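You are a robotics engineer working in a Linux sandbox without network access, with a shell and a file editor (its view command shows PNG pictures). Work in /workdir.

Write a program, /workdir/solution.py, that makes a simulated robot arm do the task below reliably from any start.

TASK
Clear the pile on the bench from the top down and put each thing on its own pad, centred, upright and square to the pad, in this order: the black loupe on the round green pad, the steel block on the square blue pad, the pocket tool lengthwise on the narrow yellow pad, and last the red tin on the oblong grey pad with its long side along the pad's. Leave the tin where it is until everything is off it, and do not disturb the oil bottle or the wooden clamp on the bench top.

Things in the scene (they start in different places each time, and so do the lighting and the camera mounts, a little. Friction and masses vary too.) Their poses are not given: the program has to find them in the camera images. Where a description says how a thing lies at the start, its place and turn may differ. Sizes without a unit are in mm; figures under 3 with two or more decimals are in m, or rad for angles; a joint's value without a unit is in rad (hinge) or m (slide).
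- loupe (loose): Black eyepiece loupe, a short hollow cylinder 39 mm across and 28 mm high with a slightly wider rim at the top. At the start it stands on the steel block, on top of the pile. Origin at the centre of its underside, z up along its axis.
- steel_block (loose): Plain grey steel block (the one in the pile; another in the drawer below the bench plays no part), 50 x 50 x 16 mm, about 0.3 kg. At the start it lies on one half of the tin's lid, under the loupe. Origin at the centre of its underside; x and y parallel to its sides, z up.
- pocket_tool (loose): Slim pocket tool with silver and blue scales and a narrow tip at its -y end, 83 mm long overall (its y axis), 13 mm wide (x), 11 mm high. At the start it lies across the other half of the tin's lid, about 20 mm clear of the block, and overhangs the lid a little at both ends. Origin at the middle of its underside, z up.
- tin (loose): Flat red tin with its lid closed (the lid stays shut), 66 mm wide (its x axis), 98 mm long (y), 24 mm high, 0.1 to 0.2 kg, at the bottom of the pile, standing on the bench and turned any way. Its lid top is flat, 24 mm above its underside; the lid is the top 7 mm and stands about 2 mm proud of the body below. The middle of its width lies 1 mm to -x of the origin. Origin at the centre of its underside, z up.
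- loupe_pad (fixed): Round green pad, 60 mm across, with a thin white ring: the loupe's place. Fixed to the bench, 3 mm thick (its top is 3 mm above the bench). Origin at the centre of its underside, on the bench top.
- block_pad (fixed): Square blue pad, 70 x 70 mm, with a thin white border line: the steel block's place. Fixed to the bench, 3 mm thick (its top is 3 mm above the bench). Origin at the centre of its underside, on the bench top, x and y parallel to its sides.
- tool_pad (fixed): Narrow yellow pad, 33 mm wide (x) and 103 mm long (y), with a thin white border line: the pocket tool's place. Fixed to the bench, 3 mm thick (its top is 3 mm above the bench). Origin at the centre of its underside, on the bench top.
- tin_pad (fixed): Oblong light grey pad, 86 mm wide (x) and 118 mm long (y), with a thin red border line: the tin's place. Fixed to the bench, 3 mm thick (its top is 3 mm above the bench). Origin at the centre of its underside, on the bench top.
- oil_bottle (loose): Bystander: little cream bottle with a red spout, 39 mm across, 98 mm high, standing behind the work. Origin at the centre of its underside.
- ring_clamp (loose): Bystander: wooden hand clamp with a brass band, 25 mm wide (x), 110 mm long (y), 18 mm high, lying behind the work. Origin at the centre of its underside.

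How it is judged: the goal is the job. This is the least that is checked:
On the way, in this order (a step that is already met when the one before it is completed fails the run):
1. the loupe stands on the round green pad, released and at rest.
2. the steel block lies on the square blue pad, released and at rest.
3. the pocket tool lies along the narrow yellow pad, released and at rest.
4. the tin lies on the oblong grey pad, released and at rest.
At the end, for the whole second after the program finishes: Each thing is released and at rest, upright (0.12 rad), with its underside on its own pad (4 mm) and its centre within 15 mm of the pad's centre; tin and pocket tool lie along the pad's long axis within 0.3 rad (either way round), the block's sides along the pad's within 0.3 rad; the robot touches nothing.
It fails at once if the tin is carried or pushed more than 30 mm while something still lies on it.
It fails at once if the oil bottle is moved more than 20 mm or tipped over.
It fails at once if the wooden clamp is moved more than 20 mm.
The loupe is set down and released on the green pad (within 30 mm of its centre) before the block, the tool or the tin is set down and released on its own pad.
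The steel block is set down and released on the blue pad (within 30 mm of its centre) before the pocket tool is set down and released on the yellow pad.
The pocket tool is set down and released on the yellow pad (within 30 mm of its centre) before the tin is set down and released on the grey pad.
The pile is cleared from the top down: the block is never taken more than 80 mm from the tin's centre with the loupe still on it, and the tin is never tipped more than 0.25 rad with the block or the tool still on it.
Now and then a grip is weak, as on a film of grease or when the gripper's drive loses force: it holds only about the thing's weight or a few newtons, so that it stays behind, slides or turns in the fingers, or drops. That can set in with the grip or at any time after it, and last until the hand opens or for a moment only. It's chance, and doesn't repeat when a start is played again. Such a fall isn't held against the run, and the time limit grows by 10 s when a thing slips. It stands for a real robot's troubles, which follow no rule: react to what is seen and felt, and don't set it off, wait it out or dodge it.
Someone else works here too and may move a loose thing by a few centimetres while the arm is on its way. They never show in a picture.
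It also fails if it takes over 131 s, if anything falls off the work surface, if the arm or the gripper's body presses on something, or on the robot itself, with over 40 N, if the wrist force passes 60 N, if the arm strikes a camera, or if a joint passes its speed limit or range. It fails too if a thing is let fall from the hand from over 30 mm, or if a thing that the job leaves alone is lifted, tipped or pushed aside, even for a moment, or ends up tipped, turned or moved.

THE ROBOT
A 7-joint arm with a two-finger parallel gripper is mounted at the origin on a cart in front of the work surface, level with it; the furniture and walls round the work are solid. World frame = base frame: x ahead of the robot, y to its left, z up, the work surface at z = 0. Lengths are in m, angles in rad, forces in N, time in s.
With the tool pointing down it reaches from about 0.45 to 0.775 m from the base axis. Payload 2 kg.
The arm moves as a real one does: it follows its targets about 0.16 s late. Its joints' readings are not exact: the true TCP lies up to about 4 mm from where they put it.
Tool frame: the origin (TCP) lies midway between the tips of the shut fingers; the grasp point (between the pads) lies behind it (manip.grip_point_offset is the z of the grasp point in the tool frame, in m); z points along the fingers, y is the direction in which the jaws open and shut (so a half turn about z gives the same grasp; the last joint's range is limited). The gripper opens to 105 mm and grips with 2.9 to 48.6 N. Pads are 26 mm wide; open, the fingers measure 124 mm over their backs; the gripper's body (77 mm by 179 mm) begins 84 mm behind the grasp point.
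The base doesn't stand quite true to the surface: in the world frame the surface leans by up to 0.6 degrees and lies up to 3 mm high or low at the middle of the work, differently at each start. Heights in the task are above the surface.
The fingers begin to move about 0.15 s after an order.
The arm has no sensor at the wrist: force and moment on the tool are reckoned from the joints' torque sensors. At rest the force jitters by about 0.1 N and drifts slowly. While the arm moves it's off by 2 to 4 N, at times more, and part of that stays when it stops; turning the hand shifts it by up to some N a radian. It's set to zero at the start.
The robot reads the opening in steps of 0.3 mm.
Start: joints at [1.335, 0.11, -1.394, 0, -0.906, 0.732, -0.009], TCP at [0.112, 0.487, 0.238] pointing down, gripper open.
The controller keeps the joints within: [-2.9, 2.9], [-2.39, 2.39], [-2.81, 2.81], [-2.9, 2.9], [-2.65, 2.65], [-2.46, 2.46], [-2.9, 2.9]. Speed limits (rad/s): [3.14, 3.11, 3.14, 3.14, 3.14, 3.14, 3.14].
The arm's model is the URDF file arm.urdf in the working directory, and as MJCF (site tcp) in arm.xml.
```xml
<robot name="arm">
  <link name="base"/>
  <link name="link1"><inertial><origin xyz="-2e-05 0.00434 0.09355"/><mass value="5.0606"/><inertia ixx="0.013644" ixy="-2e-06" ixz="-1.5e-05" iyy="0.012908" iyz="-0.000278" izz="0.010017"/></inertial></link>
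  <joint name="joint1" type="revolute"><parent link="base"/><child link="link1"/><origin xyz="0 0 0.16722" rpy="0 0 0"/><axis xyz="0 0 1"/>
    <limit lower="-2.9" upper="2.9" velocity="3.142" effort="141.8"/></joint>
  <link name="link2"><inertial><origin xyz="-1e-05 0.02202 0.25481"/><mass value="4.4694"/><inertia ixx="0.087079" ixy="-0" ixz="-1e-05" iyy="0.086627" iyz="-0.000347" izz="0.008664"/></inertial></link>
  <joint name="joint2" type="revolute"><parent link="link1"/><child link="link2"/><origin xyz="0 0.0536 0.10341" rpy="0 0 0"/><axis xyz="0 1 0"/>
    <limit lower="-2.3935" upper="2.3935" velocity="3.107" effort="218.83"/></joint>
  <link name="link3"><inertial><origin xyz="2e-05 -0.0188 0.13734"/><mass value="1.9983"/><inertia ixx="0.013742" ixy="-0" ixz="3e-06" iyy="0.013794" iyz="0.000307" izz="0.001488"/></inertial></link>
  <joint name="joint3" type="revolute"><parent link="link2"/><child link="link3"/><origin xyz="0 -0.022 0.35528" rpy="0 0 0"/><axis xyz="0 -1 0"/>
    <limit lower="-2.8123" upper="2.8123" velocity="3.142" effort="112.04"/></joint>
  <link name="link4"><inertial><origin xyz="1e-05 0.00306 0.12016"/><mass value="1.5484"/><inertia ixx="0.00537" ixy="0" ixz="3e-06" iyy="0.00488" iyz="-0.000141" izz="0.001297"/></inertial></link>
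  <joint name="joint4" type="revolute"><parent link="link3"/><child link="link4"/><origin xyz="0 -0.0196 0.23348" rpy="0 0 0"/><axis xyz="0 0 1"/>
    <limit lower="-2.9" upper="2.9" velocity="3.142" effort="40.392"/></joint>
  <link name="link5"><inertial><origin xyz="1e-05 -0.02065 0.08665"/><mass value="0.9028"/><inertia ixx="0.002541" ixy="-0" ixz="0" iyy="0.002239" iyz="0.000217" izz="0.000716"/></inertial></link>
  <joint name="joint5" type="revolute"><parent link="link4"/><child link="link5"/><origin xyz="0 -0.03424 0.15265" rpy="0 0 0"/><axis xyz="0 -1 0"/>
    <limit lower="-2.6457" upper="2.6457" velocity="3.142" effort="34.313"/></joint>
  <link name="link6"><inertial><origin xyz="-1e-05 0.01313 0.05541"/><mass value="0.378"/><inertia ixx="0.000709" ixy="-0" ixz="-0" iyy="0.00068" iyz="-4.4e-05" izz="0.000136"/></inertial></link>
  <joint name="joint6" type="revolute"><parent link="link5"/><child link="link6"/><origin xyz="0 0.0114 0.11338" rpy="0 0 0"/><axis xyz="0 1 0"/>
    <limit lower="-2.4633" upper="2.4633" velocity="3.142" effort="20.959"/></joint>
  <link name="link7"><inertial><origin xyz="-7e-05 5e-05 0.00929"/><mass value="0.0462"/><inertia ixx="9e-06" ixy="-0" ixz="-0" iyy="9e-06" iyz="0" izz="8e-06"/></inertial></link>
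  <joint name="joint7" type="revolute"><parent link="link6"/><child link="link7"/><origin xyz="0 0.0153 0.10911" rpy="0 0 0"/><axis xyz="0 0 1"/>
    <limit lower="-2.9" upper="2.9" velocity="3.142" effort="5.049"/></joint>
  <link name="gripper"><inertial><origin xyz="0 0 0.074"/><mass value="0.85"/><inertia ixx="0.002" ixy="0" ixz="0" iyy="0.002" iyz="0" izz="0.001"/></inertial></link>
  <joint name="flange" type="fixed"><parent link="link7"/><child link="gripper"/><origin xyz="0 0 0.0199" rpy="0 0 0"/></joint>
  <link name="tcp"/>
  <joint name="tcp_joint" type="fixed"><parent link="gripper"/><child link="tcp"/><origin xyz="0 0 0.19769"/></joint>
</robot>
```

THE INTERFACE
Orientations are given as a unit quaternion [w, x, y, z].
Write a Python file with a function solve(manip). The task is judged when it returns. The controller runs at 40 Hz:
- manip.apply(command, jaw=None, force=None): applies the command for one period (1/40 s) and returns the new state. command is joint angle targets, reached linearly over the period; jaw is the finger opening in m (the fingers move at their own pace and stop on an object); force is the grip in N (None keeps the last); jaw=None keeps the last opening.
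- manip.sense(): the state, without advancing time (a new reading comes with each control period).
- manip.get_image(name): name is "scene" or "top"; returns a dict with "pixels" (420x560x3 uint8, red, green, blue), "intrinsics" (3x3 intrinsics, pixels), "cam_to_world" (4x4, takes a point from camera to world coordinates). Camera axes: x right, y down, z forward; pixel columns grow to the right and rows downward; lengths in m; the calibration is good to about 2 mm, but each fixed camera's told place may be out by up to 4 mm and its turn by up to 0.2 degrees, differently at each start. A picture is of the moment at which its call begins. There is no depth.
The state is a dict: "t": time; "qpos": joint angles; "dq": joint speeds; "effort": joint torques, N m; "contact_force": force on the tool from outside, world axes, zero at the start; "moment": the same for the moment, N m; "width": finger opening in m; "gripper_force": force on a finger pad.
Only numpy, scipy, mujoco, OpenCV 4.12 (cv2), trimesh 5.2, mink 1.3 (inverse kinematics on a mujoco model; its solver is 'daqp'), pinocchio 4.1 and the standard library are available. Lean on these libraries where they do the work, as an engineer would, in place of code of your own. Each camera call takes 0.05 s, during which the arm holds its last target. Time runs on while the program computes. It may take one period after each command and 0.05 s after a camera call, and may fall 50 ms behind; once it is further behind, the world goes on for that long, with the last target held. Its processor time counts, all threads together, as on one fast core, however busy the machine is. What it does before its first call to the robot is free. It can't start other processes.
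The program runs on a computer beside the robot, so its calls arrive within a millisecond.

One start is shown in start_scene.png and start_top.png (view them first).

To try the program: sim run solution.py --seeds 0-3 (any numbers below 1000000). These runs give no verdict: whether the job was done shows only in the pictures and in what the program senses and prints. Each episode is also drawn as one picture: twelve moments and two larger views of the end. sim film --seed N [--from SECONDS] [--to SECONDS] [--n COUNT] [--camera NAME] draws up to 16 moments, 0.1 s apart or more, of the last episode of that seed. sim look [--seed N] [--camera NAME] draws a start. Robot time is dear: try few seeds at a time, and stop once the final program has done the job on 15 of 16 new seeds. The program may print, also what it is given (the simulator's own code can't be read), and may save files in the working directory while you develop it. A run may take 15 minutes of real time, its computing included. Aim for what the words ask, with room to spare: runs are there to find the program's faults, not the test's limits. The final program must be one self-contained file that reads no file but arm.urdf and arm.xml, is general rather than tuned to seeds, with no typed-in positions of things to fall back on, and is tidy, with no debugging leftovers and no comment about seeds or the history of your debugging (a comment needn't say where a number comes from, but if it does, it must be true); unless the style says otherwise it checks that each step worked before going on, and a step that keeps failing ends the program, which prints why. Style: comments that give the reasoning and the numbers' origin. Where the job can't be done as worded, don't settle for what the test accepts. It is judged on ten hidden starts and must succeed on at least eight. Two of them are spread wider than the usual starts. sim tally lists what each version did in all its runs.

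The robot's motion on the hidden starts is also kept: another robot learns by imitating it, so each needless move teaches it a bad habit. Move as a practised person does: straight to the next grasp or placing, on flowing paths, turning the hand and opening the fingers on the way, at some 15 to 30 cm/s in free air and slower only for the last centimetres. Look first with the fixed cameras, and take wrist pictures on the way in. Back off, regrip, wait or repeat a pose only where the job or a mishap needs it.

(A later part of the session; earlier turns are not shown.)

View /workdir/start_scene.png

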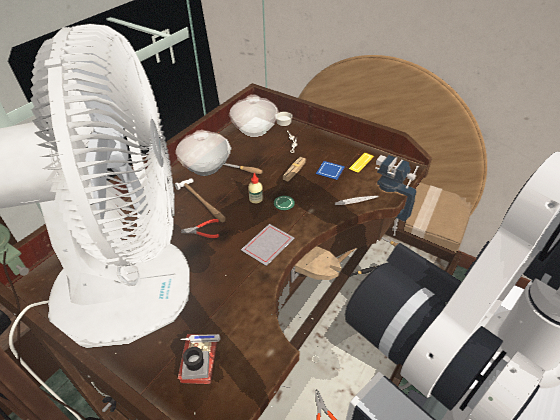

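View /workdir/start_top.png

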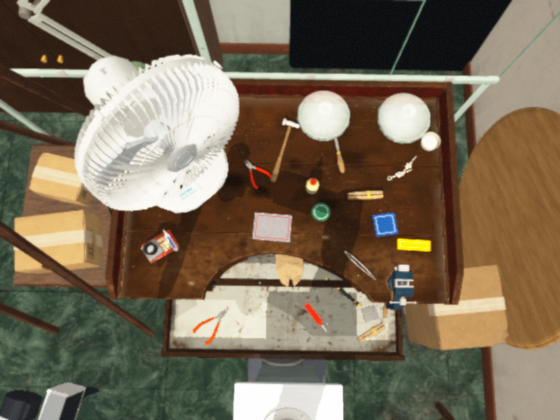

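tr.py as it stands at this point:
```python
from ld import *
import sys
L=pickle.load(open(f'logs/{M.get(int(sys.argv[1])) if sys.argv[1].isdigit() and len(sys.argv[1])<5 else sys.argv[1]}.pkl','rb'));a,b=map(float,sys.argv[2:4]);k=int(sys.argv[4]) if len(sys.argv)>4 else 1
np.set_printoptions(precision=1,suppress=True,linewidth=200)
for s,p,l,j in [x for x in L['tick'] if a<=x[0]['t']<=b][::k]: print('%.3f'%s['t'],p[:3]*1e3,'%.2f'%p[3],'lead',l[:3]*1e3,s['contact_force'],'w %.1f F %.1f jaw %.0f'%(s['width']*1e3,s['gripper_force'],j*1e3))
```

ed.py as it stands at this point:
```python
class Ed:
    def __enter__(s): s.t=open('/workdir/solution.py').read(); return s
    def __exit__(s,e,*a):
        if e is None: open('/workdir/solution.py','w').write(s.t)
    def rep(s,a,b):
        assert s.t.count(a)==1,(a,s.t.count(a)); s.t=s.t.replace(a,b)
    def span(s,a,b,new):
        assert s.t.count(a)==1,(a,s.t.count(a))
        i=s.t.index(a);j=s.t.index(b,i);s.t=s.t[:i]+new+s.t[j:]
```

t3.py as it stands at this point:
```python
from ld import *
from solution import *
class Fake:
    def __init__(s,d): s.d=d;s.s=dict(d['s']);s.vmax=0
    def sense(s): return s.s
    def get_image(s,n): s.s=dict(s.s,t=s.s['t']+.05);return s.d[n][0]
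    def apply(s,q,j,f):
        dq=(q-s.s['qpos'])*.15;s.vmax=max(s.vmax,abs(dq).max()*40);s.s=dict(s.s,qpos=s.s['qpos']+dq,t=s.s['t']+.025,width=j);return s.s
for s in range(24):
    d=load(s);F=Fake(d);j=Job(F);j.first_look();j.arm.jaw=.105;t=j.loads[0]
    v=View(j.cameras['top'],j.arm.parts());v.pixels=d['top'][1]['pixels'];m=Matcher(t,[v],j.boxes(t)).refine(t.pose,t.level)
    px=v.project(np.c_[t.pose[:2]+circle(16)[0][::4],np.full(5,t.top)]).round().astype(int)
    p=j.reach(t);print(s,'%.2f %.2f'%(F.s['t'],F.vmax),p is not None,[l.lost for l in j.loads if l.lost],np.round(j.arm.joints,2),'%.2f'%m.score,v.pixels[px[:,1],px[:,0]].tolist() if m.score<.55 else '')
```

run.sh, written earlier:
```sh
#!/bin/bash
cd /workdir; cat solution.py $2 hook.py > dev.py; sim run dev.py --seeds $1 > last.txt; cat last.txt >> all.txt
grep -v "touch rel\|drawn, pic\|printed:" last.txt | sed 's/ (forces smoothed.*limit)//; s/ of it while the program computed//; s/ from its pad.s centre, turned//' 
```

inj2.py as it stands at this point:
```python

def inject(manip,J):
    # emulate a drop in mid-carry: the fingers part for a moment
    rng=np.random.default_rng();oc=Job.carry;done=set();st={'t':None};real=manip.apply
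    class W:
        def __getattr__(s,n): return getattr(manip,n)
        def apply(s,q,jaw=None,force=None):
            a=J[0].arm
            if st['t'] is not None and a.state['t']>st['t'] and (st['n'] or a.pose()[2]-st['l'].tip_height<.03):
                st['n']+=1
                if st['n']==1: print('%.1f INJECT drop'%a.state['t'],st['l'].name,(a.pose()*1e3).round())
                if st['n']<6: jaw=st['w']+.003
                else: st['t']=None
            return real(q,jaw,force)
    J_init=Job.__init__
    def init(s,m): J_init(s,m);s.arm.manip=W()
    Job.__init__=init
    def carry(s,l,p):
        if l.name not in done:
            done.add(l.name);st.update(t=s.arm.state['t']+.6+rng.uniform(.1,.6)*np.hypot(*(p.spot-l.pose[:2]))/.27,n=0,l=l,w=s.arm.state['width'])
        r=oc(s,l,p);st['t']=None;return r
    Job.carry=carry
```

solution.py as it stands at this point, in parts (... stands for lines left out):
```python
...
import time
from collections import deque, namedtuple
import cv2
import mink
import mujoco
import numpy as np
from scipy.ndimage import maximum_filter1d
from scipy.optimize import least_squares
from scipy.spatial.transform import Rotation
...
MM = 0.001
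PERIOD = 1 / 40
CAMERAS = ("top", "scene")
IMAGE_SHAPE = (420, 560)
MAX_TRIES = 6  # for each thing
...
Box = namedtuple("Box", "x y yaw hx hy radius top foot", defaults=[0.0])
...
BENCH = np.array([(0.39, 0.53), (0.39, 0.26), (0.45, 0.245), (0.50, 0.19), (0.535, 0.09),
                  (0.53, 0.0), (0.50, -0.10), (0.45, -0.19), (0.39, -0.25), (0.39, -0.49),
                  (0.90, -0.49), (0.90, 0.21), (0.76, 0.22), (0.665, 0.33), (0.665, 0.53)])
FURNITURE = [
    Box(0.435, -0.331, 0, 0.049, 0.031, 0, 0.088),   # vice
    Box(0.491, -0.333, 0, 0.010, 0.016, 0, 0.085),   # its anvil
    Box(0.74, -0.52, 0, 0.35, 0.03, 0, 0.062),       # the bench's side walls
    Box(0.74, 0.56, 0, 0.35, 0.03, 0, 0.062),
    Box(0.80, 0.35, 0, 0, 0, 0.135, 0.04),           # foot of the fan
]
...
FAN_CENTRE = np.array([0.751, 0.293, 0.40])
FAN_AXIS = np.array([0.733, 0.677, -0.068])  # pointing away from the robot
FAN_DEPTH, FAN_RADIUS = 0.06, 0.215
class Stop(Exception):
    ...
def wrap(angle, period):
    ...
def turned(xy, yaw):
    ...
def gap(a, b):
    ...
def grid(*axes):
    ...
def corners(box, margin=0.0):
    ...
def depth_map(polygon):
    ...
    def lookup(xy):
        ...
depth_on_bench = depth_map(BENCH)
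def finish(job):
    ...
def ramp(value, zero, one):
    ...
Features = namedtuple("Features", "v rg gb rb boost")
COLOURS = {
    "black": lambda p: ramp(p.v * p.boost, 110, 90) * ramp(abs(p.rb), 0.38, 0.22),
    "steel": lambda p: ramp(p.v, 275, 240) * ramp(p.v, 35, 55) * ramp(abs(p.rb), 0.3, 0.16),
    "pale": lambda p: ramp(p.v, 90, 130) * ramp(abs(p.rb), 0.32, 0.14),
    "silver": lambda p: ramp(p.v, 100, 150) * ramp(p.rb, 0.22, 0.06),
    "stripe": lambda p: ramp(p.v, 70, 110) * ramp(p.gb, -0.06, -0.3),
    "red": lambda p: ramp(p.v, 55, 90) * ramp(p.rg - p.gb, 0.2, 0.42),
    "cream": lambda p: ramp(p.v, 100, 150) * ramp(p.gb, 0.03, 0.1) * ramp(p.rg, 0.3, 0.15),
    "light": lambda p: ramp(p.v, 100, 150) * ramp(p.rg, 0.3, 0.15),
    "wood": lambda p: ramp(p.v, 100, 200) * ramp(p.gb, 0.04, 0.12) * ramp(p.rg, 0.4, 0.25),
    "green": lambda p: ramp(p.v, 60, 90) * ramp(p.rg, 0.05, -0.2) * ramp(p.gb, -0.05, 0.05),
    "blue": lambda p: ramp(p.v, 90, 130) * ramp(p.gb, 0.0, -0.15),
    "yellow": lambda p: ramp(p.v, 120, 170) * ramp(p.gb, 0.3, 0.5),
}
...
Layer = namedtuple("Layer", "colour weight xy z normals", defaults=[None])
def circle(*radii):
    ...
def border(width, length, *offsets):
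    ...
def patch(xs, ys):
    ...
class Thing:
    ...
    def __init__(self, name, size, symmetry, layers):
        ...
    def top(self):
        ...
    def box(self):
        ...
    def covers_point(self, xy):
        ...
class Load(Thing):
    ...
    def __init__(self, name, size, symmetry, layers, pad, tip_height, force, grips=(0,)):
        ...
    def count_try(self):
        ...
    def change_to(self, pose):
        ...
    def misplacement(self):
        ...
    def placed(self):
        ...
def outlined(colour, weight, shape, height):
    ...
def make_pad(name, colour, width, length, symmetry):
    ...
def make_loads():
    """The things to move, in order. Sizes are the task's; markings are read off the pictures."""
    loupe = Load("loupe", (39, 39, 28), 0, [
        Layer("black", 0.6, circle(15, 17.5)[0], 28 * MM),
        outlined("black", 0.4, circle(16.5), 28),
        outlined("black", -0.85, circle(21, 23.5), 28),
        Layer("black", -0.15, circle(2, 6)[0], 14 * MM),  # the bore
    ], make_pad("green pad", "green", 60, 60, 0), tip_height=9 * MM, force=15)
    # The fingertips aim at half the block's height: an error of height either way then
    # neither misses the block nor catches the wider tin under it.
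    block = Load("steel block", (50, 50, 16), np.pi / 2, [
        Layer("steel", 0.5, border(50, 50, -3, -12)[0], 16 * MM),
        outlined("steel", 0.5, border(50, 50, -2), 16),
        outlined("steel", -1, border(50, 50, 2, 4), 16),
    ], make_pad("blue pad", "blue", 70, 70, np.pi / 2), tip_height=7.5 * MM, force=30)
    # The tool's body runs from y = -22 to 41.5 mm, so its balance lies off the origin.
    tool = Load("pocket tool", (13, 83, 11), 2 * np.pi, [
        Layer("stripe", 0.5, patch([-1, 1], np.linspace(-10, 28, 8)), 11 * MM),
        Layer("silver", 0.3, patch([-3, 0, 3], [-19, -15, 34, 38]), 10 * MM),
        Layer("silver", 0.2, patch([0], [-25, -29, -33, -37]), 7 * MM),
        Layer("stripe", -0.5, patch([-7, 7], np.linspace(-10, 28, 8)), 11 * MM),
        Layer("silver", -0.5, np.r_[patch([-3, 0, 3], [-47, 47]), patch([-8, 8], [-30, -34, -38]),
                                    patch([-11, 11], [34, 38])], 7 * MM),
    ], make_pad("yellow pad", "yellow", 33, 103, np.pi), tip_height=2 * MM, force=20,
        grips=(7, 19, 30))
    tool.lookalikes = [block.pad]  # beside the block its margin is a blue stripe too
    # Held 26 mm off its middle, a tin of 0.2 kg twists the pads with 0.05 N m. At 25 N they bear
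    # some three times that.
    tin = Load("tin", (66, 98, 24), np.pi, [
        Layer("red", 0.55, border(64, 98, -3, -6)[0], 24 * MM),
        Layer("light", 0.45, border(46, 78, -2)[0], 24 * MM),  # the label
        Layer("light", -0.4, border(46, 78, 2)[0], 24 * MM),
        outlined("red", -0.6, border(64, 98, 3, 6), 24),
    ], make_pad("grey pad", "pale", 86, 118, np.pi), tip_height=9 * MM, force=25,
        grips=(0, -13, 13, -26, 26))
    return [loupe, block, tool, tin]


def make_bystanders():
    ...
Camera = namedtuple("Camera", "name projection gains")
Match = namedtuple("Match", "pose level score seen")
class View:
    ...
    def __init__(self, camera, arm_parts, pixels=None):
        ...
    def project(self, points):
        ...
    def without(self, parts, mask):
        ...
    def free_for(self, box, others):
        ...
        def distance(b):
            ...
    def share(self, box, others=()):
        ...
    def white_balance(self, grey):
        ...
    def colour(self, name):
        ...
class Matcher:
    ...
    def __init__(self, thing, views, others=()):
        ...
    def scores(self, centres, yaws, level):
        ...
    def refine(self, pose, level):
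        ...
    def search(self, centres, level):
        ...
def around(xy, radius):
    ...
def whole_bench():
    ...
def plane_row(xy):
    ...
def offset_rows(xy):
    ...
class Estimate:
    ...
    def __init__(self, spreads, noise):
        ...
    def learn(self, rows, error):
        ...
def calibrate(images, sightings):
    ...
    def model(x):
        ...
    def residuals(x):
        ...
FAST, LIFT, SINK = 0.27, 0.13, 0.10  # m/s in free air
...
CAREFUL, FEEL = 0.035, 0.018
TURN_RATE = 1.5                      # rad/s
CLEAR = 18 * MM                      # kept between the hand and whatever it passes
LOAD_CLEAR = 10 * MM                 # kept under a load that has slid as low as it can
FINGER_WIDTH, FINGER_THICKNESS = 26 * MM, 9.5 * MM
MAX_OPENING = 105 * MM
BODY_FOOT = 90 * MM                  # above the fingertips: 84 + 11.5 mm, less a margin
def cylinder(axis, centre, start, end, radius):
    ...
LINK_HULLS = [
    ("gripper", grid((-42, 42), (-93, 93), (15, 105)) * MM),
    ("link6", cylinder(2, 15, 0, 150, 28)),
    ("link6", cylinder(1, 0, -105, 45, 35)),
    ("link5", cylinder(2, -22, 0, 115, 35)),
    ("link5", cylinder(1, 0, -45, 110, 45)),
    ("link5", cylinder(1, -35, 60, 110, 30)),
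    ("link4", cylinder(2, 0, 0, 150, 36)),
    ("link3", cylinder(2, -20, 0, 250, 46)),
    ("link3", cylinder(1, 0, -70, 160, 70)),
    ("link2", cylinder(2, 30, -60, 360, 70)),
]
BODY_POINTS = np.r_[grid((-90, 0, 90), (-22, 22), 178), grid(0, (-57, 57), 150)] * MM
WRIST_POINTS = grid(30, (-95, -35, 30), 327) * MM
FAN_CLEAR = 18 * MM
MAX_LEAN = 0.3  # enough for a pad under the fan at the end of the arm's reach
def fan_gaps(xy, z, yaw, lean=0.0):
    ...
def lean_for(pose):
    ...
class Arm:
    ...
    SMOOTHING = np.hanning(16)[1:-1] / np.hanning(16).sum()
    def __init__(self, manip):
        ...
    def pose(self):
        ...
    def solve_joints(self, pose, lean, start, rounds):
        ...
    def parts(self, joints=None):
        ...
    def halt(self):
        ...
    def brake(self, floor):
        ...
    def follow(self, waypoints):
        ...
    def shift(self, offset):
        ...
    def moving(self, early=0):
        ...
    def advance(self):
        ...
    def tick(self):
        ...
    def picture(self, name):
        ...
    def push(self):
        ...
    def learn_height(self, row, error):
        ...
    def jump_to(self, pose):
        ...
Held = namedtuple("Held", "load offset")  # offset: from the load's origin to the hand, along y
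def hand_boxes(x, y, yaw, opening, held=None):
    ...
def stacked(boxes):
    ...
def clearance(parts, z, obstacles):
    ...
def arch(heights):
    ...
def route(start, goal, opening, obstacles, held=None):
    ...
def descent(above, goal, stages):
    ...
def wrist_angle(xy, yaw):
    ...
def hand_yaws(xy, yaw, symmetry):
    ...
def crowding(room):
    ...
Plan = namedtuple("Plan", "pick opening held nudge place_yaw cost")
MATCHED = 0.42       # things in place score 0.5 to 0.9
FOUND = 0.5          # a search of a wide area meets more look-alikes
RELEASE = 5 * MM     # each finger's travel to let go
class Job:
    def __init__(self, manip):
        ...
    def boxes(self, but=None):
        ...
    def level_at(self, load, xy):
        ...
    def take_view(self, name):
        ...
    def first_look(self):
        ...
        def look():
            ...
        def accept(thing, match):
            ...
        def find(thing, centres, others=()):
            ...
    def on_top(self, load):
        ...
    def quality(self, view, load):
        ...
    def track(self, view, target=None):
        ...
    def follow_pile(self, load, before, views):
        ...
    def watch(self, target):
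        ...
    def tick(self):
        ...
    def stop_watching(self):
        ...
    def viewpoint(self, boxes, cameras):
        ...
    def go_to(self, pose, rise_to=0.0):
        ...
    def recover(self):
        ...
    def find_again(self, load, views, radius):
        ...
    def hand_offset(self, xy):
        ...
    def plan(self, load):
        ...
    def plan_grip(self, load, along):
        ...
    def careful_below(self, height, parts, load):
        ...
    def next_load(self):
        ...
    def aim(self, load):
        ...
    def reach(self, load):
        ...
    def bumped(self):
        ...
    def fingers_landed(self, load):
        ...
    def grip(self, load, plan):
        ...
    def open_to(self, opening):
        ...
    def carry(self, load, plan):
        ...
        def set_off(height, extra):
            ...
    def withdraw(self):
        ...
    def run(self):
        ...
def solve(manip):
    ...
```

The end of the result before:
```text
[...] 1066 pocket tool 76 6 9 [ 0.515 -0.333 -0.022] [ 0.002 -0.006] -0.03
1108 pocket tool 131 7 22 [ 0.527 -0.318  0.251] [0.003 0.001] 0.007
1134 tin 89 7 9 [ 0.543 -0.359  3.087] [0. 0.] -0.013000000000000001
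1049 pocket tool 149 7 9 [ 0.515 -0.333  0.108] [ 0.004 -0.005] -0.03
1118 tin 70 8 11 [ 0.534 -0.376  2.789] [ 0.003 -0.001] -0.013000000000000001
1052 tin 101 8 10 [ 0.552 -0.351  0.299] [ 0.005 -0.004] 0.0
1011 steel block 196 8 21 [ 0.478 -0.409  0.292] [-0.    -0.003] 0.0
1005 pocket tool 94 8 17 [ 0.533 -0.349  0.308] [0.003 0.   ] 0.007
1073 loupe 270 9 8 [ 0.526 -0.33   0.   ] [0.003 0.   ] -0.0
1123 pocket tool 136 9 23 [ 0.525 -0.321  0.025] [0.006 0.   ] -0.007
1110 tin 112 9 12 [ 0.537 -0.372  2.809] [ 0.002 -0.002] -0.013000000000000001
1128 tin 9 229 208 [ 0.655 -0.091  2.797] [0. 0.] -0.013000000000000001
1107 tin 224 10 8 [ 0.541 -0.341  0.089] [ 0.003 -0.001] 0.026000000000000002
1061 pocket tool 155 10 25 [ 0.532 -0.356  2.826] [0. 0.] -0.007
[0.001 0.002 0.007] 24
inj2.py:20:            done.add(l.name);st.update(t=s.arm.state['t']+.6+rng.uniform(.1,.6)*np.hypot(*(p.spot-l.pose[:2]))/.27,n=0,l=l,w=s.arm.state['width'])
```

```bash
cd /workdir && sed -i 's/p.spot-l.pose/l.pad.pose[:2]-l.pose/' inj2.py && ./run.sh 1139,1060,1049; tail -5 last.txt
```

```text
seed 1139: ran (29.93 s, 0.43 s)
  peaks: {'wrist_N': 21.83, 'joint_speed': 0.66}
    pile [ 583. -213. 1552.] plane [1. 1. 1.]
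    5.5 grip loupe True w=37.6 F=15.0 pick [ 556. -217.   49. 1309.] open 71
    8.1   put [ 634.  -88.   13. 1571.] nudge [0. 0. 0.] b [0. 0. 0. 0.]
    10.3 grip steel block True w=49.8 F=30.0 pick [ 561. -214.   32. 1568.] open 82
    13.8   put [ 549.  299.   11. 1852.] nudge [0. 0. 0.] b [ 0. -1.  2. -0.]
         touch abs err 0.4
    18.0 grip pocket tool True w=12.4 F=20.0 pick [ 617. -218.   26.    0.] open 45
    20.7   put [ 624.   60.    6. -204.] nudge [ 0.  0. -7.] b [-1.  0.  1.  3.]
    23.6 grip tin True w=63.8 F=25.0 pick [ 609. -213.    9. 1579.] open 98
    26.7   put [ 528. -372.   12. -243.] nudge [  6.  -2. -26.] b [0. 0. 1. 4.]
    loupe: 1.1 mm 0.00 rad
    steel block: 2.8 mm 0.00 rad
    pocket tool: 2.5 mm 0.01 rad
    tin: 6.1 mm 0.01 rad
    log 3c6c06 t=28.5 views 29
seed 1060: ran (27.37 s, 0.39 s)
  peaks: {'wrist_N': 20.82, 'joint_speed': 0.47}
    pile [ 603.   -3. 1743.] plane [-0. -1.  2.]
    4.9 grip loupe True w=37.6 F=15.0 pick [ 624.   -3.   49. 1571.] open 71
    7.6   put [ 553.  209.   12. 1833.] nudge [0. 0. 0.] b [0. 0. 0. 0.]
    8.54-8.62 scene sees loupe change [ 2. -3.  0.] lost=False hand [ 26. -70.  58.]
    10.1 grip steel block True w=49.8 F=29.9 pick [ 627.    1.   32. 1720.] open 82
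    12.2   put [ 645.  147.   11. 1914.] nudge [0. 0. 0.] b [ 1. -2.  4. -1.]
         touch abs err 0.3
    15.5 grip pocket tool True w=12.4 F=20.0 pick [568.   3.  26.  83.] open 45
    17.9   put [ 651. -191.    5.  328.] nudge [0. 0. 7.] b [ 1. -3.  2. -2.]
    20.5 grip tin True w=63.8 F=25.0 pick [ 615.    3.    9. 1756.] open 98
    24.0   put [ 536. -368.   12.  -49.] nudge [  6.  -2. -13.] b [ 1. -3.  2. -2.]
    loupe: 3.4 mm 0.00 rad
    steel block: 1.3 mm 0.02 rad
    pocket tool: 4.2 mm 0.01 rad
    tin: 9.9 mm 0.01 rad
    log a7762c t=26.0 views 25
seed 1049: ran (32.79 s, 0.37 s)
  peaks: {'wrist_N': 17.88, 'joint_speed': 0.4}
    pile [ 456.  320. 2895.] plane [ 1. -3.  5.]
    3.6 grip loupe True w=37.6 F=15.0 pick [ 462.  342.   49. 2094.] open 71
    6.3   put [ 559.  212.   11. 1832.] nudge [ 0.  0. -0.] b [0. 0. 0. 0.]
    8.7 grip steel block True w=49.8 F=30.0 pick [ 461.  342.   32. 2991.] open 82
    12.9   put [ 603. -299.   10. 1860.] nudge [ 0.  0. -0.] b [ 0. -1.  1. -0.]
         touch abs err 2.2
    17.3 grip pocket tool True w=12.4 F=20.0 pick [ 416.  293.   26. 1425.] open 45
    21.6   put [ 511. -295.    5.  110.] nudge [ 4.  5. 30.] b [ 0. -1. -0.  1.]
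    26.3 grip tin True w=63.8 F=25.0 pick [ 456.  321.    9. -237.] open 98
    30.0   put [ 622. -141.   12.  155.] nudge [ 0.  0. -0.] b [ 1. -1.  1.  1.]
    loupe: 2.1 mm 0.00 rad
    steel block: 2.6 mm 0.00 rad
    pocket tool: 7.8 mm 0.01 rad
    tin: 2.4 mm 0.00 rad
    log 8689c3 t=31.4 views 28
3 run
    log 8689c3 t=31.4 views 28
seed 1049 drawn, picture: /workdir/pics/film_89_1049.png
seed 1060 drawn, picture: /workdir/pics/film_89_1060.png
seed 1139 drawn, picture: /workdir/pics/film_89_1139.png
3 run
```

View /workdir/pics/film_89_1060.png

```bash
cd /workdir && python tr.py a7762c 22.3 25 4; echo; python tr.py 3c6c06 25.2 27.6 4; echo; python tr.py 8689c3 20.2 22.6 4; python - <<'EOF'
import pickle
for h in 'a7762c','3c6c06','8689c3':
    L=pickle.load(open(f'/workdir/logs/{h}.pkl','rb'));print([(p.round(3),(f[0]-p).round(4)[:2]) for p,f in zip(L['pads'],L['fin'])][2:])
EOF
```

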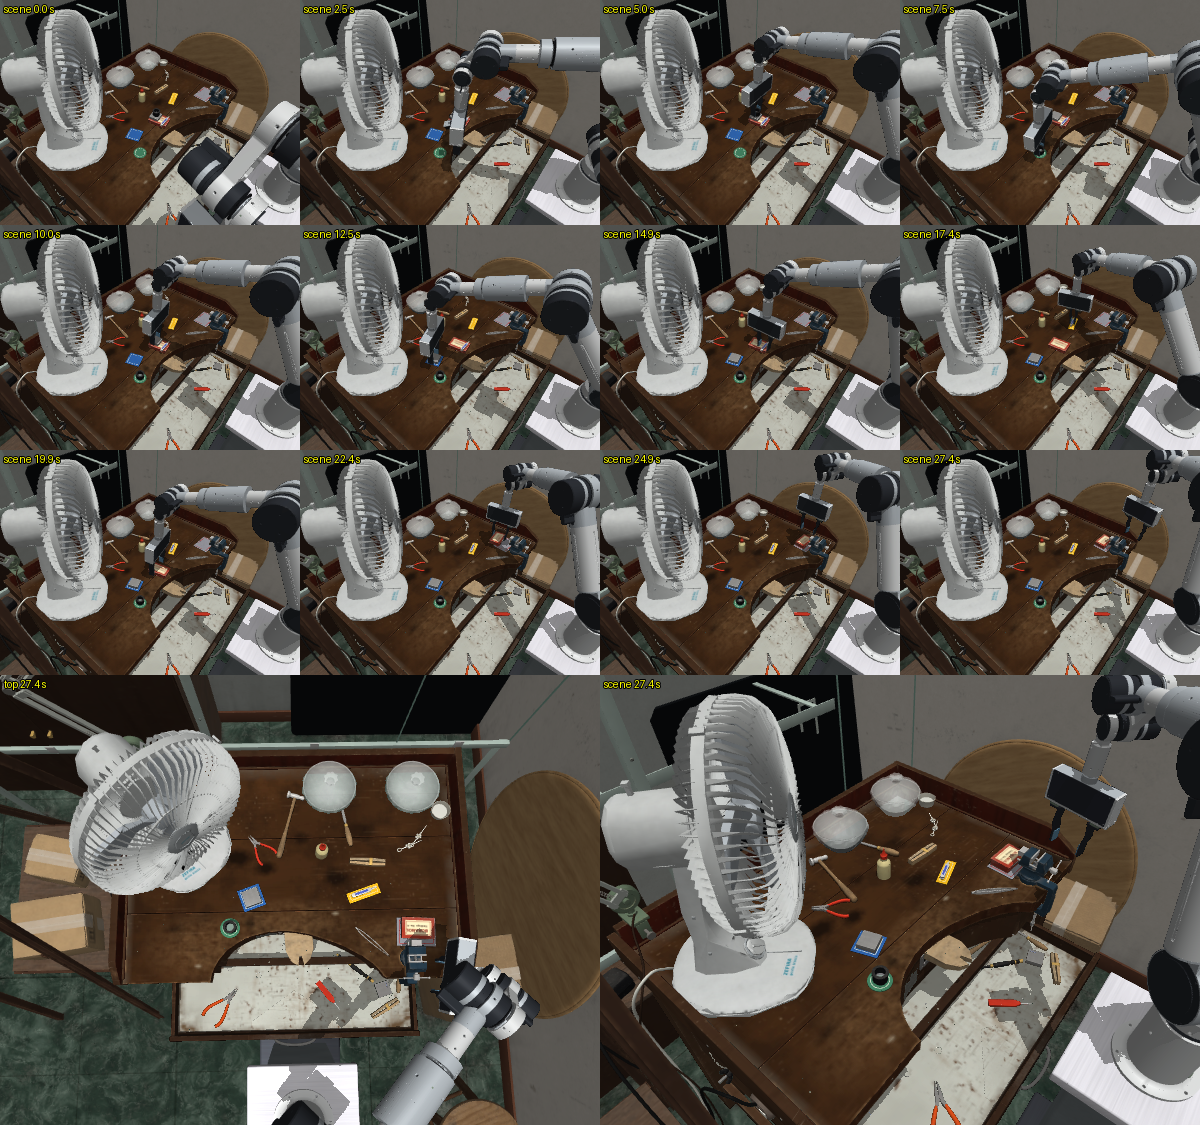

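```text
22.317 [ 575.2 -317.3   39. ] 0.21 lead [ 551.1 -365.3   37. ] [-3.1  0.1 -2.2] w 63.8 F 25.0 jaw 0
22.417 [ 567.6 -335.5   38.9] 0.12 lead [ 546.  -370.5   36.1] [-4.5  0.8 -1.3] w 63.8 F 25.0 jaw 0
22.517 [ 560. -349.   39.] 0.05 lead [ 544.2 -369.9   33.2] [-4.3  1.7 -0.8] w 63.8 F 25.0 jaw 0
22.617 [ 553.8 -358.7   39. ] 0.00 lead [ 542.4 -369.3   30.3] [-5.1  1.6 -1.9] w 63.8 F 25.0 jaw 0
22.717 [ 549.7 -365.4   38.9] -0.03 lead [ 540.5 -368.7   27.4] [-4.5  1.8 -1.4] w 63.8 F 25.0 jaw 0
22.817 [ 546.6 -368.2   35.8] -0.04 lead [ 538.7 -368.1   24.5] [-3.7  2.6 -1.6] w 63.8 F 25.0 jaw 0
22.917 [ 543.3 -368.    31.1] -0.05 lead [ 536.8 -367.5   21.6] [-3.4  2.6 -2.6] w 63.8 F 25.0 jaw 0
23.017 [ 540.7 -367.5   26.8] -0.05 lead [ 535.2 -367.    18.8] [-3.4  2.9 -2.5] w 63.8 F 25.0 jaw 0
23.117 [ 538.4 -367.    22.8] -0.05 lead [ 535.2 -367.    17. ] [-3.5  2.2 -2.8] w 63.8 F 25.0 jaw 0
23.217 [ 536.6 -366.7   20.2] -0.05 lead [ 535.2 -367.    15.2] [-3.9  2.9 -3.1] w 63.8 F 25.0 jaw 0
23.317 [ 535.6 -366.7   18.6] -0.05 lead [ 535.2 -367.    13.4] [-4.4  2.9 -2.8] w 63.8 F 25.0 jaw 0
23.417 [ 535.2 -366.8   17.2] -0.05 lead [ 535.2 -367.    11.6] [-4.5  2.6 -2.2] w 63.8 F 25.0 jaw 0
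23.517 [ 535.6 -367.1   16.5] -0.05 lead [ 535.2 -367.     9.8] [-4.7  2.9 -2. ] w 63.8 F 25.0 jaw 0
23.617 [ 536.  -367.5   16. ] -0.05 lead [ 535.2 -367.     8. ] [-4.9  2.7 -2.4] w 63.8 F 25.0 jaw 0
23.717 [ 536.5 -367.8   15.4] -0.05 lead [ 535.2 -367.     6.2] [-5.1  2.6 -2. ] w 63.8 F 25.0 jaw 0
23.817 [ 536.3 -367.6   12.9] -0.05 lead [ 535.2 -367.     4.4] [-4.3  2.6 -1.6] w 63.8 F 25.0 jaw 0
23.917 [ 536.4 -367.7   12.2] -0.05 lead [ 536.3 -367.7   12.4] [-5.7  5.5 20.6] w 63.8 F 25.0 jaw 74
24.017 [ 536.4 -367.7   11.8] -0.05 lead [ 536.3 -367.7   12.4] [-3.2  1.9 -1.3] w 65.0 F 0.0 jaw 74
24.167 [ 536.  -367.5   11.1] -0.05 lead [ 536.3 -367.7   28.6] [-4.5  2.8 -0.2] w 73.4 F 0.0 jaw 74
24.267 [ 535.7 -367.3   11.6] -0.05 lead [ 536.3 -367.7   41.6] [-4.3  2.9 -0.5] w 73.7 F 0.0 jaw 74
24.367 [ 535.7 -367.2   14. ] -0.05 lead [ 536.3 -367.7   54.6] [-3.8  2.2 -1.9] w 73.7 F 0.0 jaw 74
24.467 [ 534.7 -366.6   22.4] -0.05 lead [ 536.3 -367.7   67.6] [-3.2  2.  -0.7] w 73.7 F 0.0 jaw 74
24.567 [ 535.8 -367.3   37. ] -0.05 lead [ 536.3 -367.7   80.6] [-2.8  1.5  0.2] w 73.7 F 0.0 jaw 74
24.667 [ 536.6 -367.9   52.1] -0.05 lead [ 536.3 -367.7   93.6] [-3.8  2.3 -1.2] w 73.7 F 0.0 jaw 74
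24.767 [ 536.7 -367.9   65.8] -0.05 lead [ 535.5 -367.7  106.1] [-4.1  1.5  0. ] w 73.7 F 0.0 jaw 74
24.867 [ 536.5 -367.8   78.8] -0.05 lead [ 516.4 -367.8  108.5] [-4.5  2.3  0.6] w 73.7 F 0.0 jaw 74
24.967 [ 536.  -367.7   91.3] -0.05 lead [ 491.1 -367.9  111.6] [-4.5  2.6 -0.1] w 73.7 F 0.0 jaw 74

25.208 [ 549.6 -361.4   35.5] -0.07 lead [ 536.  -374.5   32.4] [-0.4 -1.3 -1.4] w 63.8 F 25.0 jaw 0
25.308 [ 543.4 -369.5   35.4] -0.16 lead [ 534.2 -373.9   29.5] [-1.3  0.1 -2.2] w 63.8 F 25.0 jaw 0
25.408 [ 538.4 -373.2   34.1] -0.21 lead [ 532.3 -373.3   26.6] [-1.  -0.2 -2.2] w 63.8 F 25.0 jaw 0
25.508 [ 535.6 -373.9   31.7] -0.23 lead [ 530.5 -372.7   23.7] [-0.8 -0.1 -2.4] w 63.8 F 25.0 jaw 0
25.608 [ 533.5 -373.    29.1] -0.24 lead [ 528.6 -372.1   20.8] [-0.3 -0.3 -2.7] w 63.8 F 25.0 jaw 0
25.708 [ 531.8 -372.3   26.5] -0.24 lead [ 527.5 -371.7   18.3] [-0.8 -0.2 -2.8] w 63.8 F 25.0 jaw 0
25.808 [ 530.4 -372.1   23.9] -0.24 lead [ 527.5 -371.7   16.5] [-1.1 -0.7 -2.3] w 63.8 F 25.0 jaw 0
25.908 [ 528.8 -371.7   21.2] -0.24 lead [ 527.5 -371.7   14.7] [-1.3 -0.6 -2.1] w 63.8 F 25.0 jaw 0
26.008 [ 527.8 -371.5   18.9] -0.24 lead [ 527.5 -371.7   12.9] [-1.5 -0.7 -2.1] w 63.8 F 25.0 jaw 0
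26.108 [ 527.7 -371.7   17.7] -0.24 lead [ 527.5 -371.7   11.1] [-1.4 -1.1 -1.4] w 63.8 F 25.0 jaw 0
26.208 [ 528.2 -372.1   17.2] -0.24 lead [ 527.5 -371.7    9.3] [-1.  -1.3 -1.2] w 63.8 F 25.0 jaw 0
26.308 [ 528.7 -372.5   16.7] -0.24 lead [ 527.5 -371.7    7.5] [-1.4 -1.4 -1.2] w 63.8 F 25.0 jaw 0
26.408 [ 528.7 -372.5   14.5] -0.24 lead [ 527.5 -371.7    5.7] [-1.2 -1.1 -1.8] w 63.8 F 25.0 jaw 0
26.508 [ 528.3 -372.2   11.8] -0.24 lead [ 527.5 -371.7    3.9] [-2.6 -1.2 13.6] w 63.8 F 25.0 jaw 0
26.608 [ 528.3 -372.2   11.8] -0.24 lead [ 528.3 -372.2   11.9] [-3.3 -0.8 22.1] w 63.8 F 25.0 jaw 74
26.708 [ 528.2 -372.1   11.1] -0.24 lead [ 528.3 -372.2   11.9] [-1.3 -2.1 -0.5] w 67.5 F 0.0 jaw 74
26.808 [ 530.1 -373.    11.4] -0.24 lead [ 528.3 -372.2   21.6] [12.3  4.   0.7] w 72.8 F 5.7 jaw 74
26.908 [ 530.4 -373.2   11.4] -0.24 lead [ 528.3 -372.2   34.6] [13.5  4.6  0.6] w 73.4 F 6.5 jaw 74
27.008 [ 530.5 -373.5   11.7] -0.24 lead [ 528.3 -372.2   47.6] [ 6.4  1.2 -2.1] w 73.7 F 3.1 jaw 74
27.108 [ 529.7 -373.2   14.7] -0.24 lead [ 528.3 -372.2   60.6] [ 3.8 -2.1 -4.2] w 73.7 F 2.3 jaw 74
27.208 [ 527.5 -371.6   25.2] -0.24 lead [ 528.3 -372.2   73.6] [-1.5 -1.7 -1.3] w 73.7 F 0.6 jaw 74
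27.308 [ 527.1 -371.3   40.6] -0.24 lead [ 528.3 -372.2   86.6] [-1.8 -1.9 -0.4] w 73.7 F 0.1 jaw 74
27.408 [ 527.9 -371.9   56.6] -0.24 lead [ 528.3 -372.2   99.6] [-2.6 -1.6 -0.1] w 73.7 F 0.0 jaw 74
27.508 [ 528.3 -372.2   71. ] -0.24 lead [ 519.3 -372.3  107.1] [-2.  -0.9 -0.5] w 73.7 F 0.0 jaw 74

20.217 [ 544.1 -253.2   42.8] 0.18 lead [ 520.8 -281.4   28.4] [-0.  -3.3 -0.9] w 12.4 F 20.0 jaw 0
20.317 [ 535.3 -265.    40.8] 0.15 lead [ 518.  -285.4   20.6] [ 0.4 -2.6 -0.5] w 12.4 F 20.0 jaw 0
20.417 [ 527.5 -273.3   36.5] 0.13 lead [ 516.5 -287.5   17.5] [ 0.9 -2.8 -3. ] w 12.4 F 20.0 jaw 0
20.517 [ 521.9 -279.3   32.3] 0.12 lead [ 514.7 -289.9   15.7] [-0.7 -1.3 -2.8] w 12.4 F 20.0 jaw 0
20.617 [ 519.5 -284.1   26.5] 0.11 lead [ 512.9 -292.4   14. ] [-1.3 -2.2 -2.1] w 12.4 F 20.0 jaw 0
20.717 [ 516.8 -286.7   20.6] 0.11 lead [ 511.1 -294.8   12.2] [-1.4 -1.8 -1.9] w 12.4 F 20.0 jaw 0
20.817 [ 514.9 -289.1   17. ] 0.11 lead [ 510.9 -295.1   10.4] [-0.4 -0.8 -1.9] w 12.4 F 20.0 jaw 0
20.917 [ 513.4 -291.7   14.8] 0.11 lead [ 510.9 -295.1    8.6] [-0.7 -0.4 -2.2] w 12.4 F 20.0 jaw 0
21.017 [ 512.  -293.7   12.9] 0.11 lead [ 510.9 -295.1    6.8] [-0.3 -0.3 -2.6] w 12.4 F 20.0 jaw 0
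21.117 [ 511.2 -294.8   10.9] 0.11 lead [ 510.9 -295.1    5. ] [-1.  -0.4 -3. ] w 12.4 F 20.0 jaw 0
21.217 [ 511. -295.    9.] 0.11 lead [ 510.9 -295.1    3.2] [-1.3 -0.9 -3.2] w 12.4 F 20.0 jaw 0
21.317 [ 511.  -295.     7.1] 0.11 lead [ 510.9 -295.1    1.4] [-1.2 -0.8 -2.7] w 12.4 F 20.0 jaw 0
21.417 [ 511.1 -295.     5.5] 0.11 lead [ 510.9 -295.1   -0.4] [-1.4  0.8  6.4] w 12.4 F 20.0 jaw 0
21.517 [ 511.1 -295.     5.4] 0.11 lead [ 511.1 -295.     5.5] [-2.7  2.3 13.4] w 12.4 F 20.0 jaw 22
21.617 [ 511.1 -295.1    5. ] 0.11 lead [ 511.1 -295.     5.5] [-0.8 -0.6 -2.9] w 16.2 F 0.0 jaw 22
21.767 [ 511.1 -295.1    5. ] 0.11 lead [ 511.1 -295.    21.7] [ 0.6 -0.8 -2.6] w 22.1 F 0.7 jaw 22
21.867 [ 511.2 -295.1    5. ] 0.11 lead [ 511.  -294.7   34.7] [ 1.1 -0.7 -2.9] w 22.4 F 0.9 jaw 22
21.967 [ 510.9 -294.9    6. ] 0.11 lead [ 511.  -294.5   47.7] [ 1.9 -1.  -4.8] w 22.4 F 1.1 jaw 22
22.067 [ 508.9 -293.8   14.6] 0.11 lead [ 511.  -294.2   60.7] [-0.6 -2.9 -3.8] w 22.4 F 0.6 jaw 22
22.167 [ 509.  -293.9   29.7] 0.11 lead [ 510.9 -293.9   73.7] [-1.5 -1.8 -1.4] w 22.4 F 0.0 jaw 22
22.267 [ 510.5 -294.8   45. ] 0.11 lead [ 510.9 -293.6   89.9] [ 0.1 -1.3 -0.8] w 22.4 F 0.0 jaw 22
22.417 [ 510.8 -294.9   65.4] 0.11 lead [ 510.9 -293.   106. ] [ 0.2 -3.1 -2.3] w 22.4 F 0.0 jaw 22
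22.517 [ 510.3 -294.6   78.1] 0.11 lead [ 512.4 -274.5  106. ] [-1.6 -1.7 -2.9] w 22.4 F 0.0 jaw 22
[(array([ 0.652, -0.2  ,  0.328]), array([ 0.0042, -0.0005])), (array([ 0.53 , -0.354, -0.049]), array([ 0.0098, -0.0008]))]
[(array([0.624, 0.067, 2.938]), array([0.0025, 0.0001])), (array([ 0.529, -0.345,  2.899]), array([ 0.0061, -0.0004]))]
[(array([ 0.511, -0.332,  0.11 ]), array([0.0037, 0.0069])), (array([ 0.623, -0.142,  0.155]), array([ 0.0006, -0.0023]))]
```

```bash
cd /workdir && python - <<'EOF'
from ed import Ed
with Ed() as e:
    e.rep('''At 25 N they bear
    # some three times that.''','''At 25 N, with a
    # friction of 0.5 at a quarter of their width, they bear three times that.''')
EOF
awk 'length>100{print FILENAME": "FNR}' solution.py; python t3.py >o.txt && grep -c True o.txt; sim run solution.py --seeds 104-111 | tee -a final.txt | grep -v drawn | sed 's/ (forces smoothed.*limit)//; s/ of it while the program computed//; s/ from its pad.s centre, turned//'
```

```text
24
seed 104: ran (33.17 s, 0.42 s)
  peaks: {'wrist_N': 25.32, 'joint_speed': 0.42}
  printed:
    loupe: 1.0 mm 0.00 rad
    steel block: 0.3 mm 0.01 rad
    pocket tool: 7.3 mm 0.02 rad
    tin: 0.5 mm 0.00 rad
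seed 105: ran (27.83 s, 0.61 s)
  peaks: {'wrist_N': 15.46, 'joint_speed': 0.53}
  printed:
    loupe: 1.4 mm 0.00 rad
    steel block: 3.8 mm 0.01 rad
    pocket tool: 6.4 mm 0.04 rad
    tin: 1.6 mm 0.00 rad
seed 106: ran (27.44 s, 0.39 s)
  peaks: {'wrist_N': 15.44, 'joint_speed': 0.54}
  printed:
    loupe: 2.6 mm 0.00 rad
    steel block: 4.9 mm 0.01 rad
    pocket tool: 1.9 mm 0.01 rad
    tin: 3.0 mm 0.01 rad
seed 107: ran (30.38 s, 0.48 s)
  peaks: {'wrist_N': 18.33, 'joint_speed': 0.41}
  printed:
    loupe: 5.5 mm 0.00 rad
    steel block: 3.9 mm 0.02 rad
    pocket tool: 3.3 mm 0.00 rad
    tin: 2.6 mm 0.02 rad
seed 108: ran (32.42 s, 0.35 s)
  peaks: {'wrist_N': 19.47, 'joint_speed': 0.4}
  printed:
    loupe: 3.4 mm 0.00 rad
    steel block: 3.1 mm 0.02 rad
    pocket tool: 1.7 mm 0.00 rad
    tin: 3.6 mm 0.01 rad
seed 109: ran (28.58 s, 0.51 s)
  peaks: {'wrist_N': 18.02, 'joint_speed': 0.48}
  printed:
    loupe: 1.6 mm 0.00 rad
    steel block: 7.4 mm 0.00 rad
    pocket tool: 5.5 mm 0.00 rad
    tin: 1.9 mm 0.00 rad
seed 110: ran (31.27 s, 0.67 s)
  peaks: {'wrist_N': 16.83, 'joint_speed': 0.47}
  printed:
    loupe: 4.4 mm 0.00 rad
    steel block: 1.8 mm 0.00 rad
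    pocket tool: 1.9 mm 0.01 rad
    tin: 2.2 mm 0.00 rad
seed 111: ran (32.37 s, 0.38 s)
  peaks: {'wrist_N': 15.57, 'joint_speed': 0.42}
  printed:
    loupe: 5.8 mm 0.00 rad
    steel block: 6.5 mm 0.03 rad
    pocket tool: 3.4 mm 0.01 rad
    tin: 0.6 mm 0.00 rad
8 run
```

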